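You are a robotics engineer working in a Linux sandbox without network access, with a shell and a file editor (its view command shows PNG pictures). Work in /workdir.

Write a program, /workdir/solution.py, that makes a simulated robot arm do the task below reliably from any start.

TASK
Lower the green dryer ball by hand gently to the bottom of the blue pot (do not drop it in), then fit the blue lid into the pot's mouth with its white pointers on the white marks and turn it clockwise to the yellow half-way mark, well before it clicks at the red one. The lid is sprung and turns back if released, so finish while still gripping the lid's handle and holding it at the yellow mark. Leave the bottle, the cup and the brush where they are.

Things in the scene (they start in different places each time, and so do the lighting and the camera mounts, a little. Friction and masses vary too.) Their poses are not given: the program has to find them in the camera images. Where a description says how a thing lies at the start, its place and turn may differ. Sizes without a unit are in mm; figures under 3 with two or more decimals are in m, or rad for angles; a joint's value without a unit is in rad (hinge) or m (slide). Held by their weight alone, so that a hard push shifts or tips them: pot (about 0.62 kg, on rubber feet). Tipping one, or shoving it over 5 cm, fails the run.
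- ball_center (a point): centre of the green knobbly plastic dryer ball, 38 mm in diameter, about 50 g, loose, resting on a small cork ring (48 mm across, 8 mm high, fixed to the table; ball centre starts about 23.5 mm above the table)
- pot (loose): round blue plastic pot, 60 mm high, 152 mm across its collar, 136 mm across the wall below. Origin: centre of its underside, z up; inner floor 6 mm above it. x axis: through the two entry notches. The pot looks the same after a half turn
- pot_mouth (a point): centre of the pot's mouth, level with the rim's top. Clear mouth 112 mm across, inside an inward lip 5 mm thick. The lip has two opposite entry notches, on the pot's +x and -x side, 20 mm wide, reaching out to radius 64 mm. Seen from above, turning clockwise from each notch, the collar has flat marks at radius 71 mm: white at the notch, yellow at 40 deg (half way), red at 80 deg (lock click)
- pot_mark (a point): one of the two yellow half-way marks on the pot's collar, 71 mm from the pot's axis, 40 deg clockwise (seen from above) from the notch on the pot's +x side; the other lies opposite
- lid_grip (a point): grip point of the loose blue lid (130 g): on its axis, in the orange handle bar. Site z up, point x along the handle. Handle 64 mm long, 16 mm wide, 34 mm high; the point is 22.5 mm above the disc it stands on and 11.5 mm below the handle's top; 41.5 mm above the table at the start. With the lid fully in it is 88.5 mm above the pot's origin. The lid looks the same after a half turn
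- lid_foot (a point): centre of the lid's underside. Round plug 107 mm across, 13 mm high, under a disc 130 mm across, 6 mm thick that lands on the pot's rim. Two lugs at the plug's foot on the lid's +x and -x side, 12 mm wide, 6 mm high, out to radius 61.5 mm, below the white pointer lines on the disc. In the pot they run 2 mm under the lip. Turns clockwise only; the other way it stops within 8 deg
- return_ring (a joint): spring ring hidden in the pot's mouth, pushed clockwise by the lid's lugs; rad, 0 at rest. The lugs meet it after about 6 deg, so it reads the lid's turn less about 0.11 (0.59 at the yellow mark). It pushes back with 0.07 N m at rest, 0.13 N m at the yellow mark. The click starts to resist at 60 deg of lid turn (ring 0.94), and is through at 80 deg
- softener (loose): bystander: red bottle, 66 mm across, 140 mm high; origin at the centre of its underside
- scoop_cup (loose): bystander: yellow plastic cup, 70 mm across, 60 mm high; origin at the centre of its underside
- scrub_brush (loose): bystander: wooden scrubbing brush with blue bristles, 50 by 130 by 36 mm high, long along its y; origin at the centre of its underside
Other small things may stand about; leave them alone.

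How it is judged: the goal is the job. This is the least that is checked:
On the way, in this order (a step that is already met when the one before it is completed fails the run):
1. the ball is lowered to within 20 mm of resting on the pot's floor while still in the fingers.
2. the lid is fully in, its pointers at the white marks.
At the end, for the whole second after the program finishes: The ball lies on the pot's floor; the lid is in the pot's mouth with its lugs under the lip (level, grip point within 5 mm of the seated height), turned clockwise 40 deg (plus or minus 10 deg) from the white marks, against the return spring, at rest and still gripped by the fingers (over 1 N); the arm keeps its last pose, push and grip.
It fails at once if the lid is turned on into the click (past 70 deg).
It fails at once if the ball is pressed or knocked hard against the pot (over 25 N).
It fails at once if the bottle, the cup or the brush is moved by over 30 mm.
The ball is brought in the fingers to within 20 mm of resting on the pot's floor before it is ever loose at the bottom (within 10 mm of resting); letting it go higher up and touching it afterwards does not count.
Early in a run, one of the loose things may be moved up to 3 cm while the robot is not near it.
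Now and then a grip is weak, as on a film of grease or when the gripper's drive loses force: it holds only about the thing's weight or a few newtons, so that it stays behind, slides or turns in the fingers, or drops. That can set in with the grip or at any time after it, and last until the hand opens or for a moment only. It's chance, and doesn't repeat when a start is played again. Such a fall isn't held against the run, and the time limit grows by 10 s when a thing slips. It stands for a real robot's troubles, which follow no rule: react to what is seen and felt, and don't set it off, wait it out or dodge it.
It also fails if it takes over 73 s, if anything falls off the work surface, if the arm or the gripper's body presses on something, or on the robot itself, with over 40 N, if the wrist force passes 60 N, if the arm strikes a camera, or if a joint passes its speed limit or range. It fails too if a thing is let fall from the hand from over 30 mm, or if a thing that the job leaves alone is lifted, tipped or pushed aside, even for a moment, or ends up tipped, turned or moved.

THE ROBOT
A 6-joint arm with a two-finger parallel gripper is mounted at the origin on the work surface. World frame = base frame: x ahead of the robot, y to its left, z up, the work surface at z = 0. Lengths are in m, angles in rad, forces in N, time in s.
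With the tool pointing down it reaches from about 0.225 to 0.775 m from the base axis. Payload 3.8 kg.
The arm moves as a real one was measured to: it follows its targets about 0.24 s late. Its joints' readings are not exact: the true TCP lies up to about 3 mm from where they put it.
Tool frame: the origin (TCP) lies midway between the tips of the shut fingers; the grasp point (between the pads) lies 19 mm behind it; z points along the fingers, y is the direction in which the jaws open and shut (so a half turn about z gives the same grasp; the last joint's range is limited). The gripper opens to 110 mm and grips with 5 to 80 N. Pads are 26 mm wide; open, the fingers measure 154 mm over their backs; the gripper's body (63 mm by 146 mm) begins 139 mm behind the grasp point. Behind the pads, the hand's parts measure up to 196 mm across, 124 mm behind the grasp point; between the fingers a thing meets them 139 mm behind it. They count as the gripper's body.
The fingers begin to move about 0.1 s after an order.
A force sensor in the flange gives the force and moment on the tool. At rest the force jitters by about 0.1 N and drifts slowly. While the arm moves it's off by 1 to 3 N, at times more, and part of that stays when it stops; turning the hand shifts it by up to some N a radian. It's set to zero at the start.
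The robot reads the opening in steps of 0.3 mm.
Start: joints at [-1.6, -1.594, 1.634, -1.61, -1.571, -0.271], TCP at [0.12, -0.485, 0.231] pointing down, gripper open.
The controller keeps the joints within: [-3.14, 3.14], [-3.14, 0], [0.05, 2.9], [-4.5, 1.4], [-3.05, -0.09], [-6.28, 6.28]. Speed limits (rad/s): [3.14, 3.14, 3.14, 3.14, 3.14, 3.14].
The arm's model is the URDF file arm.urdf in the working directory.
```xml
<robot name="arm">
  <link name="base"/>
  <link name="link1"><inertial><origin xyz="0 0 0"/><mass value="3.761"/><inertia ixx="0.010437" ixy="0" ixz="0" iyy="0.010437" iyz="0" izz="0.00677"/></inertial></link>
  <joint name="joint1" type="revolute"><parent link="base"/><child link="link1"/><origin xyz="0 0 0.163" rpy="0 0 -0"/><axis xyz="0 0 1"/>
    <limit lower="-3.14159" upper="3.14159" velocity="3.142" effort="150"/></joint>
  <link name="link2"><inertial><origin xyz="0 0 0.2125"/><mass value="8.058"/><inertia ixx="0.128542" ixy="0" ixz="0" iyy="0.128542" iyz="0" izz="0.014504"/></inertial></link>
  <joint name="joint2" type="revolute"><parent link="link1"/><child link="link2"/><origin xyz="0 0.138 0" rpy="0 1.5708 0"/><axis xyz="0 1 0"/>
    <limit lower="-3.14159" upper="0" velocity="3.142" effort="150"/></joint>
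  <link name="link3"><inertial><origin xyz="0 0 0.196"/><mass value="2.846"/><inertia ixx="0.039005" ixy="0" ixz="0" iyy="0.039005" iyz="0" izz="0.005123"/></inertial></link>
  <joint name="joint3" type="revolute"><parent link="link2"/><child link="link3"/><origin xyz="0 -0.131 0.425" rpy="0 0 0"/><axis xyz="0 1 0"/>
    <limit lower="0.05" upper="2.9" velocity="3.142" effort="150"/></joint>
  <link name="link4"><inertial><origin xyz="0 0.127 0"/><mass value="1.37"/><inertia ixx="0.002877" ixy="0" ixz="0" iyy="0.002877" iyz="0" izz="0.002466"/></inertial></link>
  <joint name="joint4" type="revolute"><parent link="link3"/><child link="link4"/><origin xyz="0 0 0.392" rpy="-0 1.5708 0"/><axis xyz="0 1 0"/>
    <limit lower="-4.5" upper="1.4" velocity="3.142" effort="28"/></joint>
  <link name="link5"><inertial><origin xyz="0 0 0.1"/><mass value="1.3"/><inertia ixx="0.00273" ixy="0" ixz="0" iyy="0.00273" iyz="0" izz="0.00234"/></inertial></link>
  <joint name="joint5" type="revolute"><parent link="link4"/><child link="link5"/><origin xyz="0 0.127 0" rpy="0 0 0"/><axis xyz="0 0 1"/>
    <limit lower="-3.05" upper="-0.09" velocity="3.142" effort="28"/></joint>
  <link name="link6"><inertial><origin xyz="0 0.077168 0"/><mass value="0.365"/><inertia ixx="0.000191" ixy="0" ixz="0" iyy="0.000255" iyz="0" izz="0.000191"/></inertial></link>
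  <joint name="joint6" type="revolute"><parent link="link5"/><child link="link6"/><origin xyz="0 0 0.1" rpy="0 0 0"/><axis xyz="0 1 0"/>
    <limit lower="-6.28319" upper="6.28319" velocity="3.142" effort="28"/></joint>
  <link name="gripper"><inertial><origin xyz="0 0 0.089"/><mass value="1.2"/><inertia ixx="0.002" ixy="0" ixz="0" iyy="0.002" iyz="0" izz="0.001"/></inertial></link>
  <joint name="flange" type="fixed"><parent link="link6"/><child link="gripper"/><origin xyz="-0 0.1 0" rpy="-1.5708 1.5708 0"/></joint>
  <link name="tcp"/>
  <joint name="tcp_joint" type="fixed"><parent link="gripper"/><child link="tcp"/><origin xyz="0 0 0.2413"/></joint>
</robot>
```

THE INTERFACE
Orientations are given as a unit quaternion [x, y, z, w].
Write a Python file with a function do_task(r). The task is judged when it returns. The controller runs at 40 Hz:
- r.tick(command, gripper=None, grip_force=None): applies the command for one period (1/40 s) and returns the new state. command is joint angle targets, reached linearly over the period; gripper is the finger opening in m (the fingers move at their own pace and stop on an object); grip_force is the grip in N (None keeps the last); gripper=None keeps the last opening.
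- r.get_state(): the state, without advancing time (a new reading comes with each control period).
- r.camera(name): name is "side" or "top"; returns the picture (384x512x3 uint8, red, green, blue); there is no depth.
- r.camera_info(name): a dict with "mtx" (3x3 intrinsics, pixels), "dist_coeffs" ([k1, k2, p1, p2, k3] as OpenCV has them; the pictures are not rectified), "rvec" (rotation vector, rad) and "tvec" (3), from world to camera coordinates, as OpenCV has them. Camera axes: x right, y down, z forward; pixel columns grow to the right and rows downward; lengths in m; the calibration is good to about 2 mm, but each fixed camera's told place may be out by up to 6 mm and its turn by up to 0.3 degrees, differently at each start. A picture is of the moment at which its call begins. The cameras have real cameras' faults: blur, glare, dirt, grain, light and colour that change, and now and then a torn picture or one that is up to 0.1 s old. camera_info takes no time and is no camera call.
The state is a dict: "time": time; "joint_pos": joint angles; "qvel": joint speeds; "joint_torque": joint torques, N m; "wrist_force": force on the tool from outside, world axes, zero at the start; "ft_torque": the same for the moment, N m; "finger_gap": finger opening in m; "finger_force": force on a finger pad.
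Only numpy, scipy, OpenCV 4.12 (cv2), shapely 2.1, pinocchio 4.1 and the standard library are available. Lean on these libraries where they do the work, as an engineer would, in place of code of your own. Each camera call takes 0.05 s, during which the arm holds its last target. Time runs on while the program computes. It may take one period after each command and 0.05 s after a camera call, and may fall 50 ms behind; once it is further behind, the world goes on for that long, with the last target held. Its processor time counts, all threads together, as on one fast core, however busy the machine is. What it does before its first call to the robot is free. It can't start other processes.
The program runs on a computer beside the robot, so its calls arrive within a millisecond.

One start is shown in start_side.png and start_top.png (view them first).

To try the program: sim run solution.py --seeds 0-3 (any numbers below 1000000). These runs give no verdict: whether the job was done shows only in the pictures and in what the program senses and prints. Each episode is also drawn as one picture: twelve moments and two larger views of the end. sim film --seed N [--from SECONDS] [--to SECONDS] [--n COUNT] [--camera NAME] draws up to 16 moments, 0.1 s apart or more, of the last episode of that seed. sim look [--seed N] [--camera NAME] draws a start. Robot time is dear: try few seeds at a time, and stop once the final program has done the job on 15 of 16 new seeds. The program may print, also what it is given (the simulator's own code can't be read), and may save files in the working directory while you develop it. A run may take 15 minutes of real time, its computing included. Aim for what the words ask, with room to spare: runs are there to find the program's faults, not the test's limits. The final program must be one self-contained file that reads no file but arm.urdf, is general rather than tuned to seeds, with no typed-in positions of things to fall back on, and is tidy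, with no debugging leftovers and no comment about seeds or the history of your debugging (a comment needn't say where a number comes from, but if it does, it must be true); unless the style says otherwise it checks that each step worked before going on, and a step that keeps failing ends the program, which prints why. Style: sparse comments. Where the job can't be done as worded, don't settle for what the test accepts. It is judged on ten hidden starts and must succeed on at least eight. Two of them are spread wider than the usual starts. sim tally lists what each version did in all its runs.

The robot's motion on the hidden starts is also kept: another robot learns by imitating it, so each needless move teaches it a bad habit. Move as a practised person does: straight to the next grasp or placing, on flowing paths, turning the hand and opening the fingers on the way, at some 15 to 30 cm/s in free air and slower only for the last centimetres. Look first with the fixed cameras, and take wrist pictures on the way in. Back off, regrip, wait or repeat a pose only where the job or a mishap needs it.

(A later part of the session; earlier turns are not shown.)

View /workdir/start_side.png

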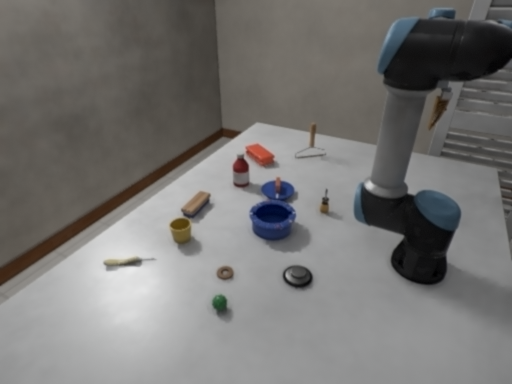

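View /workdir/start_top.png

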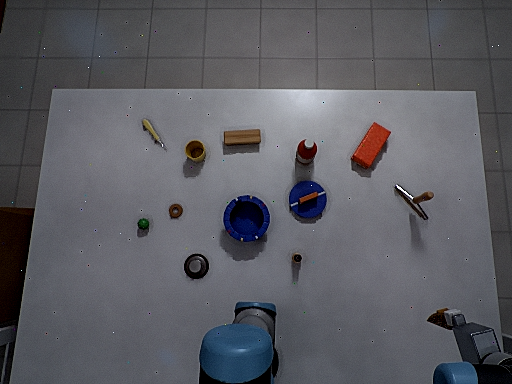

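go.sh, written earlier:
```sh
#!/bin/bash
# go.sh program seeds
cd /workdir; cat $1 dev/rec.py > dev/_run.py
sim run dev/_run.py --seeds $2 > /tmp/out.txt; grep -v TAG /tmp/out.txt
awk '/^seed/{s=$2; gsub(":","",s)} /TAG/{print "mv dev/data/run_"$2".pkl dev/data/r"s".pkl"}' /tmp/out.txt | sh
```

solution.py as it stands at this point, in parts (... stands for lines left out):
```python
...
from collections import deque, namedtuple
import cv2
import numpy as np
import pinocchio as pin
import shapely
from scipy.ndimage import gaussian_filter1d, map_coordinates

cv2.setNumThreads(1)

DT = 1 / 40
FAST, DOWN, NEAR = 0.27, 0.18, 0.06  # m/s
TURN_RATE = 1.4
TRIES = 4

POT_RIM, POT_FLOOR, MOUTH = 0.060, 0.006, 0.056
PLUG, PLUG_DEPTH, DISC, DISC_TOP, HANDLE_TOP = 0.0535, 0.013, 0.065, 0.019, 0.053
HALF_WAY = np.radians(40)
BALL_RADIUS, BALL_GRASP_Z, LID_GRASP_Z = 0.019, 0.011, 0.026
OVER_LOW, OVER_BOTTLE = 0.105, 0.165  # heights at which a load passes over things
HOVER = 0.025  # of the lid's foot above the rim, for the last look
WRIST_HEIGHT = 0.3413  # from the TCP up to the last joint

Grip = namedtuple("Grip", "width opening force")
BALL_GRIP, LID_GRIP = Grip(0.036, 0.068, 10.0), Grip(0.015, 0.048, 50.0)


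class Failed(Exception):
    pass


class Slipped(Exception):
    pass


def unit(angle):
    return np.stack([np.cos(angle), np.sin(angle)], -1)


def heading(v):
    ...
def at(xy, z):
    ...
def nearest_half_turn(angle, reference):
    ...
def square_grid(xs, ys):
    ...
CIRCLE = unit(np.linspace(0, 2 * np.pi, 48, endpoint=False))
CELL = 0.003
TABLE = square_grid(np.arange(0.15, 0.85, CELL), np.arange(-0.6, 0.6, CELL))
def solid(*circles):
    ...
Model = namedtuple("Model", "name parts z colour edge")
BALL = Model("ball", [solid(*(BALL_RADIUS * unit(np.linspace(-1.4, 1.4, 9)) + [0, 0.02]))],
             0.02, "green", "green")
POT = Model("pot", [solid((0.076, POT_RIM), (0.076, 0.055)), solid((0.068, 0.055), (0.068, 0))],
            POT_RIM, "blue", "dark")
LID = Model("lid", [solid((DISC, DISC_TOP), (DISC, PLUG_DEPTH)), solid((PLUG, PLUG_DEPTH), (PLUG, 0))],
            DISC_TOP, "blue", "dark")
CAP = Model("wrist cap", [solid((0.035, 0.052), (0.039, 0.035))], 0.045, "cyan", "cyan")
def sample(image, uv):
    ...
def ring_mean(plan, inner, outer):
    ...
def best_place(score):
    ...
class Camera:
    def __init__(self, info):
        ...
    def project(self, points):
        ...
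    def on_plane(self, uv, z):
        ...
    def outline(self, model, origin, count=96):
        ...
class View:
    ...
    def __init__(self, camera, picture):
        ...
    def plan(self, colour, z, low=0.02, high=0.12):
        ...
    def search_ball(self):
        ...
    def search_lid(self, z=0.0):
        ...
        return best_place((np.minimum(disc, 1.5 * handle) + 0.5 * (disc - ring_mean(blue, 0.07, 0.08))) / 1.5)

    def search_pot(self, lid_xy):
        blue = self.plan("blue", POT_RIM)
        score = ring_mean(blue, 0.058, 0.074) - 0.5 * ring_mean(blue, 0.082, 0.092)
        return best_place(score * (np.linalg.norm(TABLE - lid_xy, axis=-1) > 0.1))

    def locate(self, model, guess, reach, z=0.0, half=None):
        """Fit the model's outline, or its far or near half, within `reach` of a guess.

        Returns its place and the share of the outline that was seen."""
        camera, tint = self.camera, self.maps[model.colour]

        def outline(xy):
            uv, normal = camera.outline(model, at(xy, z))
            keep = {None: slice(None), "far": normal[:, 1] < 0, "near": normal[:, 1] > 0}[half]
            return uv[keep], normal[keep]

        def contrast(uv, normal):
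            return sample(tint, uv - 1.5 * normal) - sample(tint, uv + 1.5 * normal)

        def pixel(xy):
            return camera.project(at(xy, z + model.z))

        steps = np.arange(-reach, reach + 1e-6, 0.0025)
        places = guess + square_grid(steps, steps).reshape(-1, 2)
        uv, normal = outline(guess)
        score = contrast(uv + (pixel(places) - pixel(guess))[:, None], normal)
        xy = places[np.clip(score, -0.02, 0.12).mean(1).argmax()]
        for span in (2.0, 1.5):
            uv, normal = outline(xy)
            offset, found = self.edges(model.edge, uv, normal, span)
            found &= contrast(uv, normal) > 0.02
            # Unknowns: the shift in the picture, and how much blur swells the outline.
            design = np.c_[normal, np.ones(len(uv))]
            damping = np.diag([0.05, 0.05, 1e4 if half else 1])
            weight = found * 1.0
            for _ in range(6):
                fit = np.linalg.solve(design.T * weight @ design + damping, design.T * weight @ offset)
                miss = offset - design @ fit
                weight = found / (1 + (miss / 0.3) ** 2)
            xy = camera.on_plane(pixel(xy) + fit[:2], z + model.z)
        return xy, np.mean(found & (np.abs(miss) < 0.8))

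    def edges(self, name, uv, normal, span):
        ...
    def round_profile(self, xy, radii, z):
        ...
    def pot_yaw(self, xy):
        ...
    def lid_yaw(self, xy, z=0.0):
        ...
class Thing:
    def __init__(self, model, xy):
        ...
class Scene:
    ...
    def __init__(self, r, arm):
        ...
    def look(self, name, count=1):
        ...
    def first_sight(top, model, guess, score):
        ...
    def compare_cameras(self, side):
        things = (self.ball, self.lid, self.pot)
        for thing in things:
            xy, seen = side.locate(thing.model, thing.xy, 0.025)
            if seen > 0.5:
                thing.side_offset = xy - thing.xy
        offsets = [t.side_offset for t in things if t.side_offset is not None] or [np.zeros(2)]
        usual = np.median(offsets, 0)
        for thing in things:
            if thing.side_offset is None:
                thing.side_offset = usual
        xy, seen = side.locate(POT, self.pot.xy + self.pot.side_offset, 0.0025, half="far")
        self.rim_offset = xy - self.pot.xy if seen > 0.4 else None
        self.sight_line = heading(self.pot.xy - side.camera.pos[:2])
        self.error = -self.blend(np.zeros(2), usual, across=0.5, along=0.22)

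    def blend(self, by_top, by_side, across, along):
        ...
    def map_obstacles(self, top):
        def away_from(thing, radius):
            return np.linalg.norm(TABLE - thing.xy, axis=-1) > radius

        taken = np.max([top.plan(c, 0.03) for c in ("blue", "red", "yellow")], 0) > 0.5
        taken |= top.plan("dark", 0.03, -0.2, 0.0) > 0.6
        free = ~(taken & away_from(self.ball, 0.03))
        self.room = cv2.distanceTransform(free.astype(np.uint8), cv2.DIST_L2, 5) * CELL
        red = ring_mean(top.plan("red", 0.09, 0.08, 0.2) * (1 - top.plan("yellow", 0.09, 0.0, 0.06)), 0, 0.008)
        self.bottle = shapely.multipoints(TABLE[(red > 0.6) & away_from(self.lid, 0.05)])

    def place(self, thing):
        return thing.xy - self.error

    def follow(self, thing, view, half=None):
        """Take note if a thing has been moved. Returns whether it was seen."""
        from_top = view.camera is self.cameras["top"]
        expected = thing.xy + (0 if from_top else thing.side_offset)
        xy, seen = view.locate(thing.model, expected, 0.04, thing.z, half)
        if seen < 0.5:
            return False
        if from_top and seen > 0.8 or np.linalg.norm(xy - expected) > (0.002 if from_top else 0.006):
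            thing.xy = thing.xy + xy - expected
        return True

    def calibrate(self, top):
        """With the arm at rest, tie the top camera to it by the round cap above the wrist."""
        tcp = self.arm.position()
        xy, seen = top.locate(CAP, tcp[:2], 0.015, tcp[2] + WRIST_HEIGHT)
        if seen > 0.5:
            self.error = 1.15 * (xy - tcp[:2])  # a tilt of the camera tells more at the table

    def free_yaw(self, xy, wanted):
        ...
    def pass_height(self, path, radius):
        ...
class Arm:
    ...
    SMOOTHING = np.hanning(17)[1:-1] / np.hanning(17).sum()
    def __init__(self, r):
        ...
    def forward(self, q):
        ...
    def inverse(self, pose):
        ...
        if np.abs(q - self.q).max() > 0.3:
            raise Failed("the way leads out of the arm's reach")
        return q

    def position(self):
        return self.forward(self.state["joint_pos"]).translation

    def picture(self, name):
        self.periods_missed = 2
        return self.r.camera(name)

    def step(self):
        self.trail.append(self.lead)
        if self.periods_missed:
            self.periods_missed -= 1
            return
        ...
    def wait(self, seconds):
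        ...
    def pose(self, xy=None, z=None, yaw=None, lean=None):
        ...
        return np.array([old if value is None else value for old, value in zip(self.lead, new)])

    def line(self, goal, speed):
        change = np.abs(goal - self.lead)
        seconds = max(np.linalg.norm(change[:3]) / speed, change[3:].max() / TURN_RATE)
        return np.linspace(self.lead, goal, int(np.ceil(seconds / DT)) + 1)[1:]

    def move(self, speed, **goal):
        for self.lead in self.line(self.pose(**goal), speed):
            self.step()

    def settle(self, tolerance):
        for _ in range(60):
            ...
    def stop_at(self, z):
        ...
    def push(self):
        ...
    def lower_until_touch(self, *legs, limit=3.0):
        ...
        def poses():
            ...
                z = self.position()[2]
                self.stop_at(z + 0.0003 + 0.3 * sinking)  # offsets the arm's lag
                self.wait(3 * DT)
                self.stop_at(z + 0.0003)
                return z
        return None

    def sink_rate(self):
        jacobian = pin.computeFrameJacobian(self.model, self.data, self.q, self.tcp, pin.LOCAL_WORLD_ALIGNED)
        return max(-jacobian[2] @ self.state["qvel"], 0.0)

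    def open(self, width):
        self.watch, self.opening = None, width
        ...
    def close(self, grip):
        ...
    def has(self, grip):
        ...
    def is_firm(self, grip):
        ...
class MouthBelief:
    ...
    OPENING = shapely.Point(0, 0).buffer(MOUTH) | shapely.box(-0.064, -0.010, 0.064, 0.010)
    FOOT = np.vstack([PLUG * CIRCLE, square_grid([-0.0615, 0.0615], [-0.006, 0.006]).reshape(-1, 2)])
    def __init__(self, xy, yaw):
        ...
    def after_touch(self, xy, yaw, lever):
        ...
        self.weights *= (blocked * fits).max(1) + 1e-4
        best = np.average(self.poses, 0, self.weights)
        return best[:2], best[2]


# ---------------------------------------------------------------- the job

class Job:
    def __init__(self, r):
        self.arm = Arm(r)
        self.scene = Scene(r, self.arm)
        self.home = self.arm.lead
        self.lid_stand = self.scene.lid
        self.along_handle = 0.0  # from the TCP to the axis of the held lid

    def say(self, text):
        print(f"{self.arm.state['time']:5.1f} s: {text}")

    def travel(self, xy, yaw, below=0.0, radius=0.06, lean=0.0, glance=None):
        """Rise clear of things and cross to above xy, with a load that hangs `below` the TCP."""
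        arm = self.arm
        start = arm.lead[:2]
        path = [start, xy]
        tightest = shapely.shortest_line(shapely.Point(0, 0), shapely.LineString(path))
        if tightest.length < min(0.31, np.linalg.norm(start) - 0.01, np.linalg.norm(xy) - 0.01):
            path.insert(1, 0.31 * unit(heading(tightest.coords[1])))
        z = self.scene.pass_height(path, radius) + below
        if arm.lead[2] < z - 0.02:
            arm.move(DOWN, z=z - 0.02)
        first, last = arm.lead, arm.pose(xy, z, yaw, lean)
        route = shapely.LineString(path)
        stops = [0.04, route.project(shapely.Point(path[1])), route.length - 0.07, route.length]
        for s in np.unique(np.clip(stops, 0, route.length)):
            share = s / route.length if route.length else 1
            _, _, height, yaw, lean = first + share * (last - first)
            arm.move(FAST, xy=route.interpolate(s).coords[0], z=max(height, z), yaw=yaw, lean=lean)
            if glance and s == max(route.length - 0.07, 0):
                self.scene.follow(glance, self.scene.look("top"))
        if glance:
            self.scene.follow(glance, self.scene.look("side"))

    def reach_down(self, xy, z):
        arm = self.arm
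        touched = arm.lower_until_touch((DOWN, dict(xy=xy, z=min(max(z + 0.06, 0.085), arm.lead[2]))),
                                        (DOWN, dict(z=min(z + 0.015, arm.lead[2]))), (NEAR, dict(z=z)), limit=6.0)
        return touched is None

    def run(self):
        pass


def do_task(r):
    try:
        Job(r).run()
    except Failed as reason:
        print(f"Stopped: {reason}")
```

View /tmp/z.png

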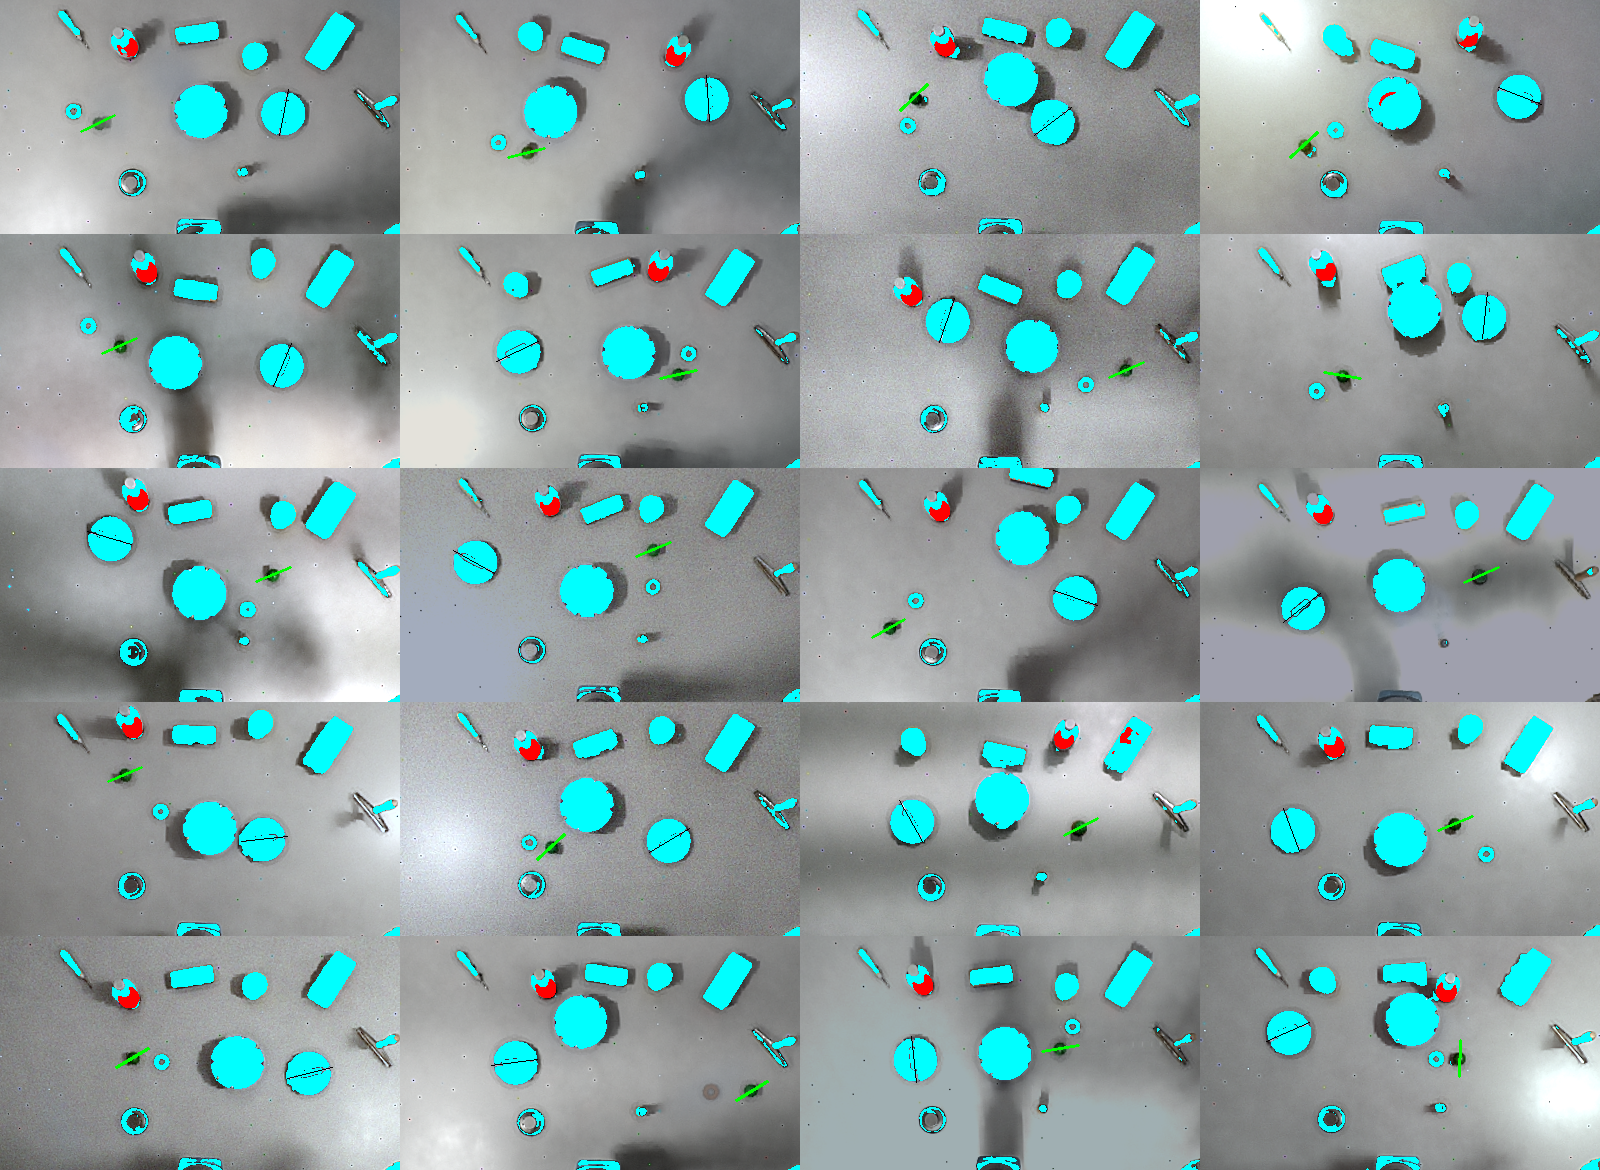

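```bash
cd /workdir; cat > dev/t5.py <<'E'
import sys,pickle,time; sys.path.insert(0,'.')
from solution import *
np.set_printoptions(precision=2,suppress=True,linewidth=200)
class A:
    def __init__(s,d): s.d=d; s.i={'top':0,'side':0}
    def picture(s,n): s.i[n]+=1; return s.d[n][s.i[n]-1]
    def camera_info(s,n): return s.d['info'][n]
R=[];Y=[]
for s in range(20):
    d=pickle.load(open(f'dev/data/s{s}.pkl','rb'))
    for n in('top','side'):
        G=[cv2.GaussianBlur(i.astype(np.float32).mean(2),(0,0),1) for i in d[n]]; G=[g/cv2.blur(g,(41,1)) for g in G]; M=np.median(G,0)
        for k,g in enumerate(G):
            gx=np.gradient(M,axis=1); sh=((g-M)*gx).sum(1)/(gx*gx).sum(1); e=np.abs(g-M).mean()
            if np.abs(np.convolve(sh,np.ones(15)/15,'same')).max()>.15: print(s,n,k,sh[::32])
    a=A(d); S=Scene(a,a); top=View(S.cameras['top'],np.median(d['top'],0)); cam=top.camera
    g=top.rgb[...,0]+top.rgb[...,1]
    # marks: tangential centroids
    o=[]
    for k in (0,180,-40,140,-80,100):
        an=S.pot.yaw+np.radians(k+np.arange(-6,6.1,.25)); f=g if k not in(-80,100) else 2*top.rgb[...,0]-top.rgb[...,2]-top.rgb[...,1]
        v=sample(f,cam.project(at(S.pot.xy+np.linspace(.067,.072,6)[:,None,None]*unit(an),.06))).mean(0); v=np.maximum(v-v.min()-.3*np.ptp(v),0)
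        o.append((v@an/v.sum()-an.mean(),an.mean()))
    o=np.array(o); J=np.c_[unit(o[:,1]+np.pi/2),np.ones(6)]; x=np.linalg.lstsq(J,o[:,0]*.07,rcond=None)[0]; m=S.pot.xy+x[:2]; Y.append(np.degrees(x[2]/.07))
    r,gg,b=cv2.split(top.rgb); l=.3*r+.6*gg+.1*b; row=[];
    for f in (-l*l,-l,-r,-(r+gg),b-r,top.maps['cyan'],-np.sqrt(l),b*.5-r):
        top.maps['dark']=f; row.append((top.locate(POT,S.pot.xy,.0025)[0]-m)*1e3)
    R.append(row)
R=np.array(R); print(R.mean(0).T); print(R.std(0).T); print(np.abs(R).max(0).T); print(np.array(Y))
E
python3 dev/t5.py
```

```text
4 side 3 [ 0.05 -0.01 -0.24 -0.04  0.05 -0.01 -0.01  0.02 -0.02 -0.02  0.02  0.08]
7 side 1 [-0.    0.01 -0.01 -0.02  0.   -0.   -0.01  0.01 -0.   -0.13 -0.01  0.04]
7 side 5 [-0.   -0.02  0.02  0.04  0.01  0.01 -0.    0.02  0.02  0.11 -0.    0.02]
8 top 0 [ 0.04 -0.03 -0.06  0.04  0.   -0.    0.02 -0.    0.02 -0.   -0.01  0.02]
11 side 0 [ 0.   -0.01 -0.01  0.01 -0.01 -0.01  0.    0.01 -0.02  0.02 -0.53  0.8 ]
11 side 1 [-0.02  0.01  0.04  0.01 -0.01  0.01  0.    0.    0.04  0.02 -0.53 -0.61]
11 side 2 [ 0.01  0.02  0.02 -0.01  0.    0.01 -0.   -0.03  0.05 -0.01  0.6  -0.98]
11 side 3 [ 0.06  0.    0.01 -0.01  0.    0.01 -0.01 -0.03  0.02 -0.09  0.61 -0.64]
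11 side 4 [ 0.   -0.01  0.01 -0.01  0.01 -0.   -0.01  0.01 -0.02 -0.11  0.37  0.59]
11 side 5 [-0.   -0.03 -0.01  0.   -0.   -0.01  0.    0.01 -0.01 -0.   -0.45  0.66]
12 side 5 [ 0.    0.    0.03 -0.01 -0.    0.01 -0.01  0.01  0.    0.01  0.06 -0.  ]
13 top 2 [ 0.1   0.06  0.33 -0.03  0.   -0.01 -0.01 -0.01 -0.03 -0.05 -0.05  0.01]
13 top 4 [-0.05  0.04 -0.03 -0.02 -0.03  0.03 -0.   -0.02 -0.01 -0.02  0.02  0.  ]
14 top 0 [-0.04 -0.13 -0.05  0.02  0.01  0.    0.   -0.02  0.05 -0.01  0.01 -0.  ]
14 top 4 [-0.04  0.01  0.01 -0.01 -0.    0.   -0.03  0.06  0.03 -0.   -0.    0.  ]
15 top 3 [-0.19  0.08  0.01 -0.01  0.    0.01  0.02  0.03  0.   -0.02  0.    0.  ]
17 side 2 [-0.02 -0.02  0.   -0.01 -0.05  0.02  0.01 -0.01 -0.   -0.01  0.33  0.21]
17 side 5 [ 0.03  0.01 -0.1  -0.05  0.05 -0.03 -0.    0.03 -0.01  0.12 -0.16 -0.06]
19 top 0 [-0.    0.03  0.   -0.    0.   -0.01 -0.01  0.01  0.38 -0.    0.   -0.  ]
19 top 1 [ 0.01  0.03 -0.04 -0.   -0.    0.   -0.01 -0.01  0.46 -0.    0.01 -0.  ]
19 top 3 [-0.02 -0.   -0.02 -0.01 -0.01  0.01  0.   -0.    0.44 -0.   -0.   -0.  ]
19 top 4 [ 0.01 -0.01 -0.04  0.03  0.02 -0.    0.01 -0.01 -1.22  0.    0.   -0.01]
19 top 5 [-0.01  0.01  0.05 -0.01 -0.02  0.   -0.01  0.   -1.44  0.   -0.01  0.01]
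[[ 0.25  0.15  0.16  0.16 -0.03  0.11  0.12  0.18]
 [-0.08 -0.07 -0.07 -0.07 -0.07 -0.04 -0.08 -0.04]]
[[0.33 0.45 0.41 0.43 0.96 0.58 0.5  0.31]
 [0.5  0.62 0.58 0.6  0.99 0.74 0.67 0.48]]
[[0.79 0.86 0.81 0.84 3.55 1.33 0.95 0.69]
 [0.98 1.   0.95 0.98 2.07 1.3  1.08 0.81]]
[-0.05 -0.03  0.24  0.09  0.08  0.01  0.15  0.15  0.04  0.11  0.1  -0.25 -0.02 -0.09  0.03  0.03  0.21 -0.13 -0.04 -0.12]
/workdir/dev/t5.py:12: RuntimeWarning: invalid value encountered in divide
  G=[cv2.GaussianBlur(i.astype(np.float32).mean(2),(0,0),1) for i in d[n]]; G=[g/cv2.blur(g,(41,1)) for g in G]; M=np.median(G,0)
```

```bash
cd /workdir; python3 - <<'E'
import re
s=open('solution.py').read()
def rep(a,b):
    global s
    assert s.count(a)==1,(a,s.count(a)); s=s.replace(a,b)
def between(a,b,new):
    global s
    i=s.index(a); j=s.index(b,i); s=s[:i]+new+s[j:]

rep('''    def locate(self, model, guess, reach, z=0.0, half=None):
        """Fit the model's outline, or its far or near half, within `reach` of a guess.

        Returns its place and the share of the outline that was seen."""
        camera, tint = self.camera, self.maps[model.colour]
''','''    def locate(self, model, guess, reach, z=0.0, half=None, ignore=None):
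        """Fit the model's outline, or its far or near half, within `reach` of a guess.

        Returns its place and the share of the outline that was seen."""
        camera, tint = self.camera, self.maps[model.colour]
        if ignore is not None:
            tint = cv2.fillPoly(tint.copy(), [np.int32(np.round(ignore))], np.nan)
''')
rep("np.clip(score, -0.02, 0.12).mean(1)","np.nansum(np.clip(score, -0.02, 0.12), 1)")
rep("        return xy, np.mean(found & (np.abs(miss) < 0.8))\n","        return xy, np.mean((contrast(uv, normal) > 0.025) & (~found | (np.abs(miss) < 1)))\n")
rep('''        self.bottle = shapely.multipoints(TABLE[(red > 0.6) & away_from(self.lid, 0.05)])''',
'''        self.bottle = shapely.multipoints(TABLE[(red > 0.6) & away_from(self.lid, 0.05) & away_from(self.pot, 0.07)])''')
rep('''            xy, seen = side.locate(thing.model, thing.xy, 0.025)
            if seen > 0.5:''','''            xy, seen = side.locate(thing.model, thing.xy, 0.025, ignore=self.lookalike(thing, side, 0))
            if seen > 0.45:''')
between("    def follow(self, thing","    def calibrate",'''    def lookalike(self, thing, view, offset):
        """The outline of the other blue thing, which must not be taken for this one."""
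        other = {self.lid: self.pot, self.pot: self.lid}.get(thing)
        if other is not None:
            return view.camera.outline(other.model, at(other.xy + offset, other.z))[0]

    def follow(self, thing, view, half=None, moved=False):
        """Take note if a thing has been moved. Returns whether it was seen."""
        from_top = view.camera is self.cameras["top"]
        offset = 0 if from_top else thing.side_offset
        ignore = None if half else self.lookalike(thing, view, offset)
        xy, seen = view.locate(thing.model, thing.xy + offset, 0.04, thing.z, half, ignore)
        shift = xy - offset - thing.xy
        if seen < 0.5:
            return False
        clear = from_top and seen > 0.85
        if moved or clear or np.linalg.norm(shift) > (0.0025 if from_top else 0.006):
            thing.xy = thing.xy + shift
        if clear and thing is not self.ball:
            thing.yaw = view.pot_yaw(xy) if thing is self.pot else view.lid_yaw(xy, thing.z)
        return True

    def search(self, thing):
        """Look for a dropped thing anywhere. Returns whether it is in plain view."""
        top = self.look("top")
        xy, score = top.search_ball() if thing is self.ball else top.search_lid()
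        shadow = [top.camera.on_plane(uv, 0) for uv in top.camera.project(self.arm.skeleton())]
        if score < 0.35 or shapely.LineString(shadow).distance(shapely.Point(xy)) < 0.17:
            return False
        self.follow(self.pot, top)
        on_pot = np.linalg.norm(xy - self.pot.xy) < MOUTH
        thing.z = POT_FLOOR if on_pot else 0.0
        thing.xy, seen = top.locate(thing.model, xy, 0.005, thing.z)
        if thing is self.lid:
            thing.yaw = top.lid_yaw(thing.xy)
            if np.linalg.norm(xy - self.pot.xy) < 0.135:
                self.find_askew_lid(top, xy)
        self.map_obstacles(top)
        return True

    def find_askew_lid(self, top, guess):
        """Place a lid that lies on or against the pot by its handle, from both cameras."""
        near = np.linalg.norm(TABLE - guess, axis=-1) < 0.045
        handle = TABLE[near & (top.plan("red", HANDLE_TOP) > 0.8)]
        if len(handle) < 30:
            raise Failed("the dropped lid does not lie handle up")
        uv = top.camera.project(at(handle.mean(0), HANDLE_TOP))
        tops = np.arange(HANDLE_TOP, HANDLE_TOP + POT_RIM + 0.02, 0.002)
        places = np.array([top.camera.on_plane(uv, z) for z in tops])
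        side = self.look("side")
        middles = np.c_[places + self.pot.side_offset, tops - 0.017]
        red = sample(side.maps["red"], side.camera.project(middles))
        i = round(np.average(np.arange(len(tops)), weights=red >= red.max() - 0.3 * np.ptp(red)))
        self.lid.xy, self.lid.z = places[i], tops[i] - HANDLE_TOP
        self.lid.yaw = heading(np.linalg.eigh(np.cov(handle.T))[1][:, 1])

''')
rep('''    def picture(self, name):
        self.periods_missed = 2
        return self.r.camera(name)
''','''    def skeleton(self):
        tcp = self.position()
        return np.array([joint.translation for joint in self.data.oMi[2:]] + [tcp])

    def picture(self, name):
        picture = self.r.camera(name)
        self.state, self.periods_missed = self.r.get_state(), 2
        return picture
''')
between("    def move(self, speed","    def sink_rate",'''    def follow(self, poses):
        for self.lead in poses:
            self.step()

    def move(self, speed, **goal):
        self.follow(self.line(self.pose(**goal), speed))

    def arrived(self, tolerance):
        return np.linalg.norm(self.position() - self.lead[:3]) < tolerance

    def settle(self, tolerance):
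        for _ in range(40):
            if self.arrived(tolerance):
                return
            self.step()

    def stop_at(self, pose):
        """Break off the move at once."""
        self.lead = pose
        self.trail.extend([pose] * len(self.trail))

    def lower(self, *legs, limit=3.0, tolerance=0.0005):
        """Follow (speed, goal) legs down, and stop on touching something. Returns the touch or None."""
        def poses():
            for speed, goal in legs:
                yield from self.line(self.pose(**goal), speed)
            for _ in range(40):
                if not self.arrived(tolerance):
                    yield self.lead

        for self.lead in poses():
            self.step()
            zero = np.median(list(self.wrenches)[:-3], 0)  # the sensor's own zero wanders
            sinking = self.sink_rate()
            if self.wrenches[-1][2] - zero[2] > limit + 30 * sinking:
                z = self.position()[2]
                self.stop_at(self.pose(z=z + 0.3 * sinking))  # braking against the arm's lag
                self.wait(4 * DT)
                self.stop_at(self.pose(z=z + 0.0003))
                return Touch(z, np.mean(list(self.wrenches)[-5:], 0) - zero)
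        return None

''')
rep('''BALL_GRIP, LID_GRIP =''','''Touch = namedtuple("Touch", "z wrench")
BALL_GRIP, LID_GRIP =''')
rep('''Touch = namedtuple("Touch", "z wrench")
BALL_GRIP, LID_GRIP = Grip(0.036, 0.068, 10.0), Grip(0.015, 0.048, 50.0)
''','''BALL_GRIP = Grip(width=0.036, opening=0.068, force=10.0, z=0.011)
LID_GRIP = Grip(width=0.015, opening=0.048, force=50.0, z=0.026)
Touch = namedtuple("Touch", "z wrench")
''')
rep('"width opening force")','"width opening force z")')
rep("BALL_RADIUS, BALL_GRASP_Z, LID_GRASP_Z = 0.019, 0.011, 0.026","BALL_RADIUS = 0.019")
rep("WRIST_HEIGHT = 0.3413  # from the TCP up to the last joint","SENSOR_HEIGHT, WRIST_HEIGHT = 0.2413, 0.3413  # from the TCP up to the flange and the last joint")
between("class Job:","def do_task",'''class Job:
    def __init__(self, r):
        self.arm = Arm(r)
        self.scene = Scene(r, self.arm)
        self.home = self.arm.lead
        self.grasp = None  # pose of the last grasp
        self.along = 0.0  # from the TCP to the middle of the held thing, along the pads
        self.lid_stand = None  # where the lid last stood flat
        self.error_at_pot = None

    def run(self):
        self.keep_trying(self.put_ball_in, self.scene.ball, BALL_GRIP)
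        self.keep_trying(self.put_lid_on, self.scene.lid, LID_GRIP)
        self.say("done: holding the lid at the yellow mark")

    def say(self, text):
        print(f"{self.arm.state['time']:5.1f} s: {text}")

    def keep_trying(self, step, thing, grip):
        for _ in range(TRIES):
            try:
                return step()
            except Mishap as mishap:
                self.say(f"{thing.model.name}: {mishap}")
                self.recover(thing, grip)
        raise Failed(f"the {thing.model.name} could not be placed in {TRIES} tries")

    def route(self, xy, yaw, below=0.0, radius=0.06, lean=0.0):
        """Rise clear of things, with a load that hangs `below` the TCP; returns the way on to above xy."""
        arm = self.arm
        z = self.scene.pass_height([arm.lead[:2], xy], radius) + below
        if arm.lead[2] < z - 0.02:
            arm.move(DOWN, z=z - 0.02)
        poses = arm.line(arm.pose(xy, z, yaw, lean), FAST)
        climb = arm.lead[2] + DOWN * DT * np.arange(1, len(poses) + 1)
        poses[:, 2] = np.maximum(poses[:, 2], np.minimum(climb, z))
        reach = np.linalg.norm(poses[:, :2], axis=1, keepdims=True)
        if len(poses):
            poses[:, :2] *= np.maximum(min(BASE_BERTH, reach[0, 0], reach[-1, 0]) / reach, 1)
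        return poses

    def approach(self, thing, poses):
        """Cross to a thing, looking on the way whether it is still where it was."""
        self.arm.follow(poses[:-10])
        self.scene.follow(thing, self.scene.look("top"))
        self.arm.follow(poses[-10:])
        self.scene.follow(thing, self.scene.look("side"))

    def reach_for(self, thing, grip, yaw):
        arm, scene = self.arm, self.scene
        arm.opening, z = grip.opening, thing.z + grip.z
        if np.linalg.norm(arm.lead[:2] - scene.place(thing)) > 0.012 or abs(arm.lead[3] - yaw) > 0.2:
            self.approach(thing, self.route(scene.place(thing), yaw))
        over = min(max(z + 0.06, OVER_LOW - 0.015), arm.lead[2])
        if arm.lower((DOWN, dict(xy=scene.place(thing), z=over, yaw=yaw)), (DOWN, dict(z=min(z + 0.02, over))),
                     (NEAR, dict(z=z)), limit=6.0, tolerance=0.002):
            arm.move(NEAR, z=arm.lead[2] + 0.04)
            self.grasp = None
            raise Mishap("the fingers met something on the way down")

    def take(self, thing, grip):
        """Close on a thing and mind the grip from then on."""
        arm, scene = self.arm, self.scene
        self.grasp = arm.lead
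        if not arm.close(grip):
            raise Mishap("the fingers did not close on it")
        top = scene.look("top")
        scene.calibrate(top)
        scene.follow(scene.pot, top)
        pads = unit(self.grasp[3])
        self.along = np.clip((scene.place(thing) - self.grasp[:2]) @ pads, -0.015, 0.015)
        thing.xy, thing.yaw = self.grasp[:2] + self.along * pads + scene.error, self.grasp[3]
        lifted = False

        def watch():
            nonlocal lifted
            lifted |= arm.position()[2] > self.grasp[2] + 0.02
            if not arm.has(grip):
                raise Mishap("it slipped out of the fingers")
            if not lifted and not arm.is_firm(grip):
                raise Mishap("the grip is weak")

        arm.watch = watch

    def hand_over(self, xy, yaw):
        """Where the TCP must be for the held thing to be over xy."""
        return xy - self.along * unit(yaw)

    def recover(self, thing, grip):
        arm, scene = self.arm, self.scene
        arm.watch = None
        here = arm.position()
        at_grasp = self.grasp is not None and np.linalg.norm(here[:2] - self.grasp[:2]) < 0.02
        if at_grasp:
            arm.stop_at(np.r_[self.grasp[:2], here[2], self.grasp[3:]])
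        if arm.state["finger_force"] > 0.2 and arm.has(grip):
            if thing is scene.lid and (thing.z or not at_grasp):
                thing.xy, thing.z = self.lid_stand, 0.0
                arm.follow(self.route(self.hand_over(scene.place(thing), arm.lead[3]), arm.lead[3],
                                      grip.z + 0.025, DISC))
            z = thing.z + grip.z
            arm.lower((DOWN, dict(z=min(z + 0.035, arm.lead[2]))), (0.02, dict(z=z)), tolerance=0.001)
            thing.yaw, at_grasp = arm.lead[3], True
        arm.open(RELEASE_OPENING if thing.z else grip.opening)
        if not (at_grasp and not thing.z and scene.follow(thing, scene.look("side"), moved=True)):
            self.find_again(thing)

    def find_again(self, thing):
        """Draw back until the top camera shows the thing lying still."""
        arm, last = self.arm, None
        arm.move(DOWN, z=max(arm.lead[2], OVER_LOW))
        way_back = self.route(self.home[:2], arm.lead[3], below=0.06)
        for _ in range(60):
            if self.scene.search(thing):
                if last is not None and np.linalg.norm(thing.xy - last) < 0.0015:
                    return
                last = thing.xy
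                arm.wait(0.3)
            else:
                arm.follow(way_back[:12])
                way_back = way_back[12:]
        raise Failed(f"the dropped {thing.model.name} is not to be seen lying still")

    def put_ball_in(self):
        arm, scene = self.arm, self.scene
        if scene.ball.z:
            self.fetch_ball_from_pot()
        else:
            # With the jaws along the side camera's line of sight, closing takes up its larger error.
            wanted = nearest_half_turn(scene.sight_line + np.pi / 2, arm.lead[3])
            self.reach_for(scene.ball, BALL_GRIP, scene.free_yaw(scene.ball.xy, wanted))
            self.take(scene.ball, BALL_GRIP)
        yaw = arm.lead[3]
        self.approach(scene.pot, self.route(self.hand_over(scene.place(scene.pot), yaw), yaw, BALL_GRIP.z))
        rest = BALL_GRIP.z + POT_FLOOR
        try:
            # A ball taken from its ring sits higher in the fingers, so feel on past the usual height.
            arm.lower((DOWN, dict(xy=self.hand_over(scene.place(scene.pot), yaw), z=OVER_LOW - 0.015)),
                      (DOWN, dict(z=rest + 0.03)), (NEAR, dict(z=rest + 0.003)), (0.01, dict(z=rest - 0.006)),
                      limit=2.5)
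        except Mishap:
            if arm.position()[2] > rest + 0.008:
                raise
        if arm.position()[2] > rest + 0.012:
            raise Failed("the hand was stopped above the pot's floor")
        arm.open(RELEASE_OPENING)
        scene.calibrate(scene.look("top"))
        self.error_at_pot = scene.error
        self.say("ball set down in the pot")

    def fetch_ball_from_pot(self):
        """Take up a ball that fell in, leaning the hand to reach under the lip."""
        arm, scene = self.arm, self.scene
        centre, out = scene.place(scene.pot), scene.ball.xy - scene.pot.xy
        distance = np.linalg.norm(out)
        yaw = nearest_half_turn(heading(out), arm.lead[3]) if distance > 0.01 else arm.lead[3]
        lean = -np.sign(out @ unit(yaw)) * np.arctan(max(distance - 0.024, 0) / 0.04)
        entry = centre + out * min(0.018 / distance, 1)
        arm.opening, z = RELEASE_OPENING, POT_FLOOR + BALL_GRIP.z + 0.001
        arm.follow(self.route(entry, yaw, lean=lean))
        if arm.lower((DOWN, dict(z=POT_RIM)), (0.04, dict(z=z)),
                     (0.04, dict(xy=centre + out * min(0.042 / distance, 1))), limit=5.0, tolerance=0.001):
            arm.move(NEAR, xy=entry, z=POT_RIM)
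            self.grasp = None
            raise Mishap("the fingers met something in the pot")
        self.take(scene.ball, BALL_GRIP)
        arm.move(NEAR, xy=entry, z=z + 0.01)

    def put_lid_on(self):
        arm, scene = self.arm, self.scene
        lid = scene.lid
        self.reach_for(lid, LID_GRIP, nearest_half_turn(lid.yaw, arm.lead[3]))
        self.take(lid, LID_GRIP)
        if lid.z:
            raise Mishap("it lay askew and must be taken afresh from the table")
        self.lid_stand = lid.xy
        scene.error = self.error_at_pot
        yaw = nearest_half_turn(scene.pot.yaw, arm.lead[3])
        arm.follow(self.route(self.hand_over(scene.place(scene.pot), yaw), yaw, LID_GRIP.z, DISC))
        arm.move(DOWN, z=LID_GRIP.z + POT_RIM + HOVER)
        arm.settle(0.0008)
        self.seat_lid(self.sight_mouth(), yaw)
        self.say("lid in at the white marks")
        self.turn_lid()

    def sight_mouth(self):
        """Compare the hovering lid with the pot. Returns where the lid's axis should go."""
        arm, scene = self.arm, self.scene
        side = scene.look("side", 3)
        tcp = arm.position()
        axis = tcp[:2] + self.along * unit(arm.lead[3])
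        scene.follow(scene.pot, side, half="near")
        by_top = scene.place(scene.pot)
        if scene.rim_offset is None:
            return by_top
        offset = scene.error + scene.rim_offset
        xy, seen = side.locate(LID, axis + offset, 0.03, tcp[2] - LID_GRIP.z, half="far")
        shift = xy - offset - axis
        if seen < 0.35:
            return by_top
        if np.linalg.norm(shift) > 0.008:
            raise Mishap("it has shifted in the fingers")
        return scene.blend(by_top, by_top - shift, across=0.85, along=0.55)

    def seat_lid(self, axis, yaw):
        arm = self.arm
        rim = LID_GRIP.z + POT_RIM
        seat = rim - PLUG_DEPTH
        belief = MouthBelief(axis, yaw)
        for _ in range(8):
            goal = dict(xy=self.hand_over(axis, yaw), z=min(rim + 0.01, arm.lead[2]), yaw=yaw)
            touch = arm.lower((NEAR, goal), (0.03, dict(z=rim + 0.002)), (0.016, dict(z=seat + 0.001)),
                              (0.008, dict(z=seat - 0.002)))
            if touch is None or touch.z < seat + 0.004:
                return
            if abs(touch.z - rim) > 0.003:
                raise Mishap("it has shifted in the fingers")
            self.say("the lid touched the rim")
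            force, moment = touch.wrench[:3], touch.wrench[3:]
            moment = moment + np.cross([0, 0, SENSOR_HEIGHT + LID_GRIP.z], force)
            lever = np.array([-moment[1], moment[0]]) / force[2] - self.along * unit(yaw)
            axis, yaw = belief.after_touch(axis, yaw, lever)
            arm.move(0.03, z=rim + 0.003)
        raise Mishap("it does not go into the mouth")

    def twist(self, yaw):
        """Turn the lid about its own axis."""
        arm = self.arm
        axis = arm.lead[:2] + self.along * unit(arm.lead[3])
        yaws = np.linspace(arm.lead[3], yaw, int(abs(yaw - arm.lead[3]) / (TWIST_RATE * DT)) + 2)[1:]
        arm.follow([arm.pose(self.hand_over(axis, angle), yaw=angle) for angle in yaws])
        arm.wait(0.65)

    def turn_lid(self):
        arm = self.arm
        white = nearest_half_turn(self.scene.pot.yaw, arm.lead[3])
        start = arm.lead[3]
        for _ in range(TRIES):
            if arm.is_firm(LID_GRIP):
                arm.watch = None
                slack = np.mean(arm.wrenches, 0)[5]
                self.twist(white - HALF_WAY)
                print("MZ", np.mean(list(arm.wrenches)[-8:], 0)[5] - slack)
                if arm.is_firm(LID_GRIP) and arm.state["finger_gap"] < LID_GRIP.width + 0.002:
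                    return
                self.twist(start)
            self.say("lid: the grip is weak, gripping afresh")
            arm.open(LID_GRIP.opening - 0.012)
            arm.close(LID_GRIP)
        raise Failed("the grip on the lid's handle stays weak")


''')
rep("class Slipped(Exception):\n    pass",'class Mishap(Exception):\n    """Something that another try can put right."""')
rep("class Failed(Exception):\n    pass",'class Failed(Exception):\n    """The job cannot be finished."""')
rep("TURN_RATE = 1.4\nTRIES = 4","TURN_RATE, TWIST_RATE = 1.4, 0.6  # rad/s\nTRIES = 5\nBASE_BERTH = 0.31\nRELEASE_OPENING = 0.048")
open('solution.py','w').write(s)
E
cat > dev/probe.py <<'E'

NOTES={}
_sight=Job.sight_mouth; _seat=Job.seat_lid; _take=Job.take; _cal=Scene.calibrate; _fol=Scene.follow
def cal(self,top):
    _cal(self,top); print('  error',np.round(self.error*1e3,1))
Scene.calibrate=cal
def fol(self,thing,view,**k):
    o=thing.xy.copy(); ok=_fol(self,thing,view,**k)
    if not ok or np.linalg.norm(thing.xy-o)>.001: print('  %.1f follow'%self.arm.state['time'],thing.model.name,'top' if view.camera is self.cameras['top'] else 'side',ok,np.round((thing.xy-o)*1e3,1))
    return ok
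Scene.follow=fol
def take(self,thing,grip):
    NOTES['pre_'+thing.model.name]=(thing.xy.copy(),self.arm.lead.copy(),len(self.arm.r.pics))
    _take(self,thing,grip); print('  along %.1f'%(self.along*1e3))
Job.take=take
def sight(self):
    NOTES['hover_pic']=len(self.arm.r.pics); a=_sight(self); S=self.scene
    NOTES.update(aim=a,by_top=S.place(S.pot),along=self.along,pot=S.pot.xy,pot_yaw=S.pot.yaw,yaw=self.arm.lead[3],tcp=self.arm.position(),sight=S.sight_line,rim_offset=S.rim_offset,side_offset=S.pot.side_offset,error=S.error)
    return a
Job.sight_mouth=sight
def seat(self,axis,yaw):
    arm=self.arm; _seat(self,axis,yaw); z=arm.lead[2]; print('  seat z %.1f'%(z*1e3))
    if not PROBE: return
    w=arm.watch; arm.move(.02,z=z+.002); arm.wait(.5); c=arm.lead[:2].copy(); yaw=arm.lead[3]
    for an in (np.pi/2,0):
        hits=[]
        for sg in(1,-1):
            u=sg*unit(yaw+an); zero=np.mean(arm.wrenches,0)
            for k in range(200):
                arm.lead=arm.pose(arm.lead[:2]+u*.003*DT); arm.step()
                if np.linalg.norm((arm.wrenches[-1]-zero)[3:5])>.25: break
            hits.append(arm.position()[:2]@unit(yaw+an)); arm.stop_at(arm.pose(arm.position()[:2]-u*.0025)); arm.wait(.75)
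        c=c+unit(yaw+an)*(np.mean(hits)-c@unit(yaw+an)); print('  play %.1f'%((hits[0]-hits[1])*1e3)); arm.move(.02,xy=c); arm.wait(.6)
    true=c+self.along*unit(yaw); NOTES['true']=true; NOTES['true_tcp']=c
    ax=unit(NOTES['sight']+np.array([np.pi/2,0]))
    print('  ERR across,along: aim',np.round(ax@(NOTES['aim']-true)*1e3,1),'top',np.round(ax@(NOTES['by_top']-true)*1e3,1))
    _at=MouthBelief.after_touch
    def at_(s,xy,yw,lever):
        o=_at(s,xy,yw,lever); print('   off',np.round((xy-true)*1e3,1),'lever',np.round(lever*1e3),'next',np.round((o[0]-true)*1e3,1),'%.1f'%np.degrees(o[1]-yaw)); return o
    MouthBelief.after_touch=at_
    rng=np.random.default_rng(int(true[0]*1e6))
    for k in range(PROBE-1):
        arm.move(.04,z=z+.025); _seat(self,true+rng.uniform(.003,.0055)*unit(rng.uniform(0,6.28)),yaw)
        if k<PROBE-2: arm.move(.02,xy=c)
    MouthBelief.after_touch=_at
    if PROBE==1: arm.lower((.008,dict(z=z-.002)))
Job.seat_lid=seat
E
(cat solution.py; echo "PROBE=3"; cat dev/probe.py) > dev/p2.py; dev/go.sh dev/p2.py 0-3
```

```text
seed 0: ran (55.5 s, 0.2 s of it while the program computed)
  peaks (forces smoothed over 0.04 s; joint_speed as a share of its limit): {'wrist_N': 7.27, 'joint_speed': 0.42}
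  printed:
      3.4 follow ball top False [0. 0.]
      error [3.3 3.6]
      5.4 follow pot top True [ 9.4 13.3]
      along -1.4
      error [2.8 4.1]
      8.8 s: ball set down in the pot
      error [4.5 4.2]
      along -1.7
     15.6 s: lid: it has shifted in the fingers
      19.9 follow lid side True [ 1.4 -1.8]
      error [4.7 4.2]
      along -1.5
     24.2 s: lid: it has shifted in the fingers
      28.5 follow lid side True [ 1.4 -1.3]
      error [4.6 4.2]
      along -1.4
     32.7 s: lid: it has shifted in the fingers
      37.0 follow lid side True [ 0.9 -1. ]
      error [4.6 4.1]
      along -1.4
     41.3 s: lid: it has shifted in the fingers
      45.6 follow lid side True [ 0.6 -1. ]
      error [4.8 4.3]
      along -1.4
     49.8 s: lid: it has shifted in the fingers
      54.1 follow lid side True [ 0.6 -0.9]
    Stopped: the lid could not be placed in 5 tries
seed 1: stopped at 73.00 s: out of time (73.0 s, 0.14 s of it while the program computed)
  peaks (forces smoothed over 0.04 s; joint_speed as a share of its limit): {'wrist_N': 10.4, 'joint_speed': 0.46}
  printed:
      error [-8.8  8.7]
      5.0 follow pot top True [ -9.1 -18.3]
      along 6.9
      error [-8.5 10.4]
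      7.9 s: ball set down in the pot
      error [-5.3 14.1]
      along -3.5
     14.8 s: lid: it has shifted in the fingers
      20.2 follow lid side True [4.1 0.9]
      error [-5.7 14.4]
      along -4.7
     24.4 s: lid: it has shifted in the fingers
      29.9 follow lid side True [4.9 2. ]
      error [-5.7 14.1]
      along -4.5
     34.1 s: lid: it has shifted in the fingers
      39.5 follow lid side True [4.3 1.4]
      error [-5.7 14.3]
      along -4.6
     44.9 s: the lid touched the rim
     45.7 s: the lid touched the rim
     46.5 s: the lid touched the rim
     47.3 s: the lid touched the rim
      seat z 74.0
      play 5.2
      play 2.7
      ERR across,along: aim [0.3 3.2] top [2.9 2.7]
     59.5 s: the lid touched the rim
       off [2.9 1.4] lever [-25. -12.] next [4.2 1.9] -0.1
     60.3 s: the lid touched the rim
       off [4.2 1.9] lever [28. 25.] next [3.2 1. ] -0.0
     61.1 s: the lid touched the rim
       off [3.2 1. ] lever [19. -1.] next [2.7 1.3] -0.0
     61.9 s: the lid touched the rim
       off [2.7 1.3] lever [-2.  8.] next [2.8 1.1] -0.0
     62.8 s: the lid touched the rim
       off [2.8 1.1] lever [-0. 16.] next [3.  0.4] -0.0
     63.6 s: the lid touched the rim
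       off [3.  0.4] lever [20.  6.] next [2.6 0.5] 0.0
     64.5 s: the lid touched the rim
       off [2.6 0.5] lever [15.  4.] next [2.5 0.5] 0.0
     65.3 s: the lid touched the rim
       off [2.5 0.5] lever [2. 0.] next [2.5 0.5] 0.0
     65.5 s: lid: it does not go into the mouth
      71.1 follow lid side True [4.6 1.5]
      error [-5.9 14.4]
      along -4.5
seed 2: ran (67.55 s, 0.2 s of it while the program computed)
  peaks (forces smoothed over 0.04 s; joint_speed as a share of its limit): {'wrist_N': 10.57, 'joint_speed': 0.55}
  printed:
      3.4 follow ball top True [-38.7 -16.6]
      3.7 follow ball side True [38.2 16.8]
      error [4.8 5.9]
      along -9.4
      error [5.9 5.4]
      9.1 s: ball set down in the pot
      10.3 follow lid top True [ 8.5 24.7]
      error [6.4 5.5]
      along 0.3
     12.5 s: lid: the grip is weak
      12.8 follow lid side True [-3.  -0.5]
      error [6.7 6.3]
      along -0.2
      seat z 73.5
      play 5.0
      play 2.9
      ERR across,along: aim [0.1 1.1] top [-1.8  0.2]
     28.2 s: the lid touched the rim
       off [ 3.9 -2.2] lever [-13.  -2.] next [ 4.5 -2.2] -0.0
     29.0 s: the lid touched the rim
       off [ 4.5 -2.2] lever [ 16. -29.] next [ 3.4 -0.6] 0.0
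     29.8 s: the lid touched the rim
       off [ 3.4 -0.6] lever [ 5. -1.] next [ 3.4 -0.8] 0.1
     30.6 s: the lid touched the rim
       off [ 3.4 -0.8] lever [ 8. 11.] next [ 3.  -1.4] 0.1
     31.4 s: the lid touched the rim
       off [ 3.  -1.4] lever [ -6. -19.] next [ 3.7 -0.2] 0.1
     32.3 s: the lid touched the rim
       off [ 3.7 -0.2] lever [-2. 24.] next [ 3.6 -1.6] 0.0
     33.1 s: the lid touched the rim
       off [ 3.6 -1.6] lever [-2.  9.] next [ 3.6 -1.7] 0.0
     33.9 s: the lid touched the rim
       off [ 3.6 -1.7] lever [-9.  9.] next [ 3.9 -1.9] 0.0
     34.0 s: lid: it does not go into the mouth
      37.9 follow lid side True [-2.3 -2.6]
      error [5.9 5.2]
      along 0.2
      seat z 73.5
      play 4.9
      play 2.9
      ERR across,along: aim [0.6 1. ] top [-1.3  0.6]
     53.6 s: the lid touched the rim
       off [-5.3 -1.7] lever [-18.  13.] next [-4.4 -2.2] -0.1
       off [-4.9 -2. ] lever [-18.  13.] next [-3.9 -2.5] -0.1
     54.4 s: the lid touched the rim
       off [-4.4 -2.2] lever [-36.  15.] next [-3.6 -2.5] -0.1
       off [-3.9 -2.5] lever [-36.  15.] next [-3.1 -2.8] -0.1
     55.2 s: the lid touched the rim
       off [-3.6 -2.5] lever [-33.   4.] next [-3.1 -2.2] -0.1
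       off [-3.1 -2.8] lever [-33.   4.] next [-2.7 -2.5] -0.1
     56.0 s: the lid touched the rim
       off [-3.1 -2.2] lever [-1. -7.] next [-3.2 -2.1] -0.1
       off [-2.7 -2.5] lever [-1. -7.] next [-2.7 -2.4] -0.1
     56.8 s: the lid touched the rim
       off [-3.2 -2.1] lever [-27.  23.] next [-3.1 -3. ] -0.0
       off [-2.7 -2.4] lever [-27.  23.] next [-2.6 -3.3] -0.0
     57.6 s: the lid touched the rim
       off [-3.1 -3. ] lever [ -7. -37.] next [-2.   0.2] -0.3
       off [-2.6 -3.3] lever [ -7. -37.] next [-1.5 -0.1] -0.3
     61.1 s: the lid touched the rim
       off [3.9 3. ] lever [ 5. 10.] next [4.  2.7] -0.0
       off [4.4 2.7] lever [ 5. 10.] next [4.5 2.3] -0.0
     61.9 s: the lid touched the rim
       off [4.  2.7] lever [ 18. -24.] next [3.  3.9] 0.0
       off [4.5 2.3] lever [ 18. -24.] next [3.5 3.6] 0.0
     62.7 s: the lid touched the rim
       off [3.  3.9] lever [18. 30.] next [1.7 1.4] 0.1
       off [3.5 3.6] lever [18. 30.] next [2.2 1. ] 0.1
     64.4 s: lid in at the white marks
    MZ 0.13309380438575977
     66.2 s: done: holding the lid at the yellow mark
seed 3: ran (47.13 s, 0.18 s of it while the program computed)
  peaks (forces smoothed over 0.04 s; joint_speed as a share of its limit): {'wrist_N': 7.92, 'joint_speed': 0.4}
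  printed:
      error [-1.5  0.6]
      5.2 follow pot top True [-20.    0.5]
      along 0.5
      error [2.2 0.2]
      8.7 s: ball set down in the pot
      error [ 3.7 -0.1]
      along -0.3
     15.0 s: lid: it has shifted in the fingers
      19.5 follow lid side True [ 2.5 -3.5]
      error [ 3.8 -0.4]
      along -1.5
     23.2 s: lid: it has shifted in the fingers
      27.8 follow lid side True [ 2.7 -3.8]
      error [ 3.9 -0.5]
      along -1.6
     31.6 s: lid: it has shifted in the fingers
      36.1 follow lid side True [ 0.4 -4.1]
      error [ 3.8 -0.2]
      along -1.5
     39.9 s: lid: it has shifted in the fingers
      44.5 follow lid side True [ 3.3 -3.9]
      error [ 3.8 -0.3]
      along -1.5
     45.5 s: lid: the grip is weak
      45.8 follow lid side True [-0.7 -4.1]
    Stopped: the lid could not be placed in 5 tries
seed 0 drawn, picture: /workdir/pics/film_27_0.png
seed 1 drawn, picture: /workdir/pics/film_27_1.png
seed 2 drawn, picture: /workdir/pics/film_27_2.png
seed 3 drawn, picture: /workdir/pics/film_27_3.png
4 run
```

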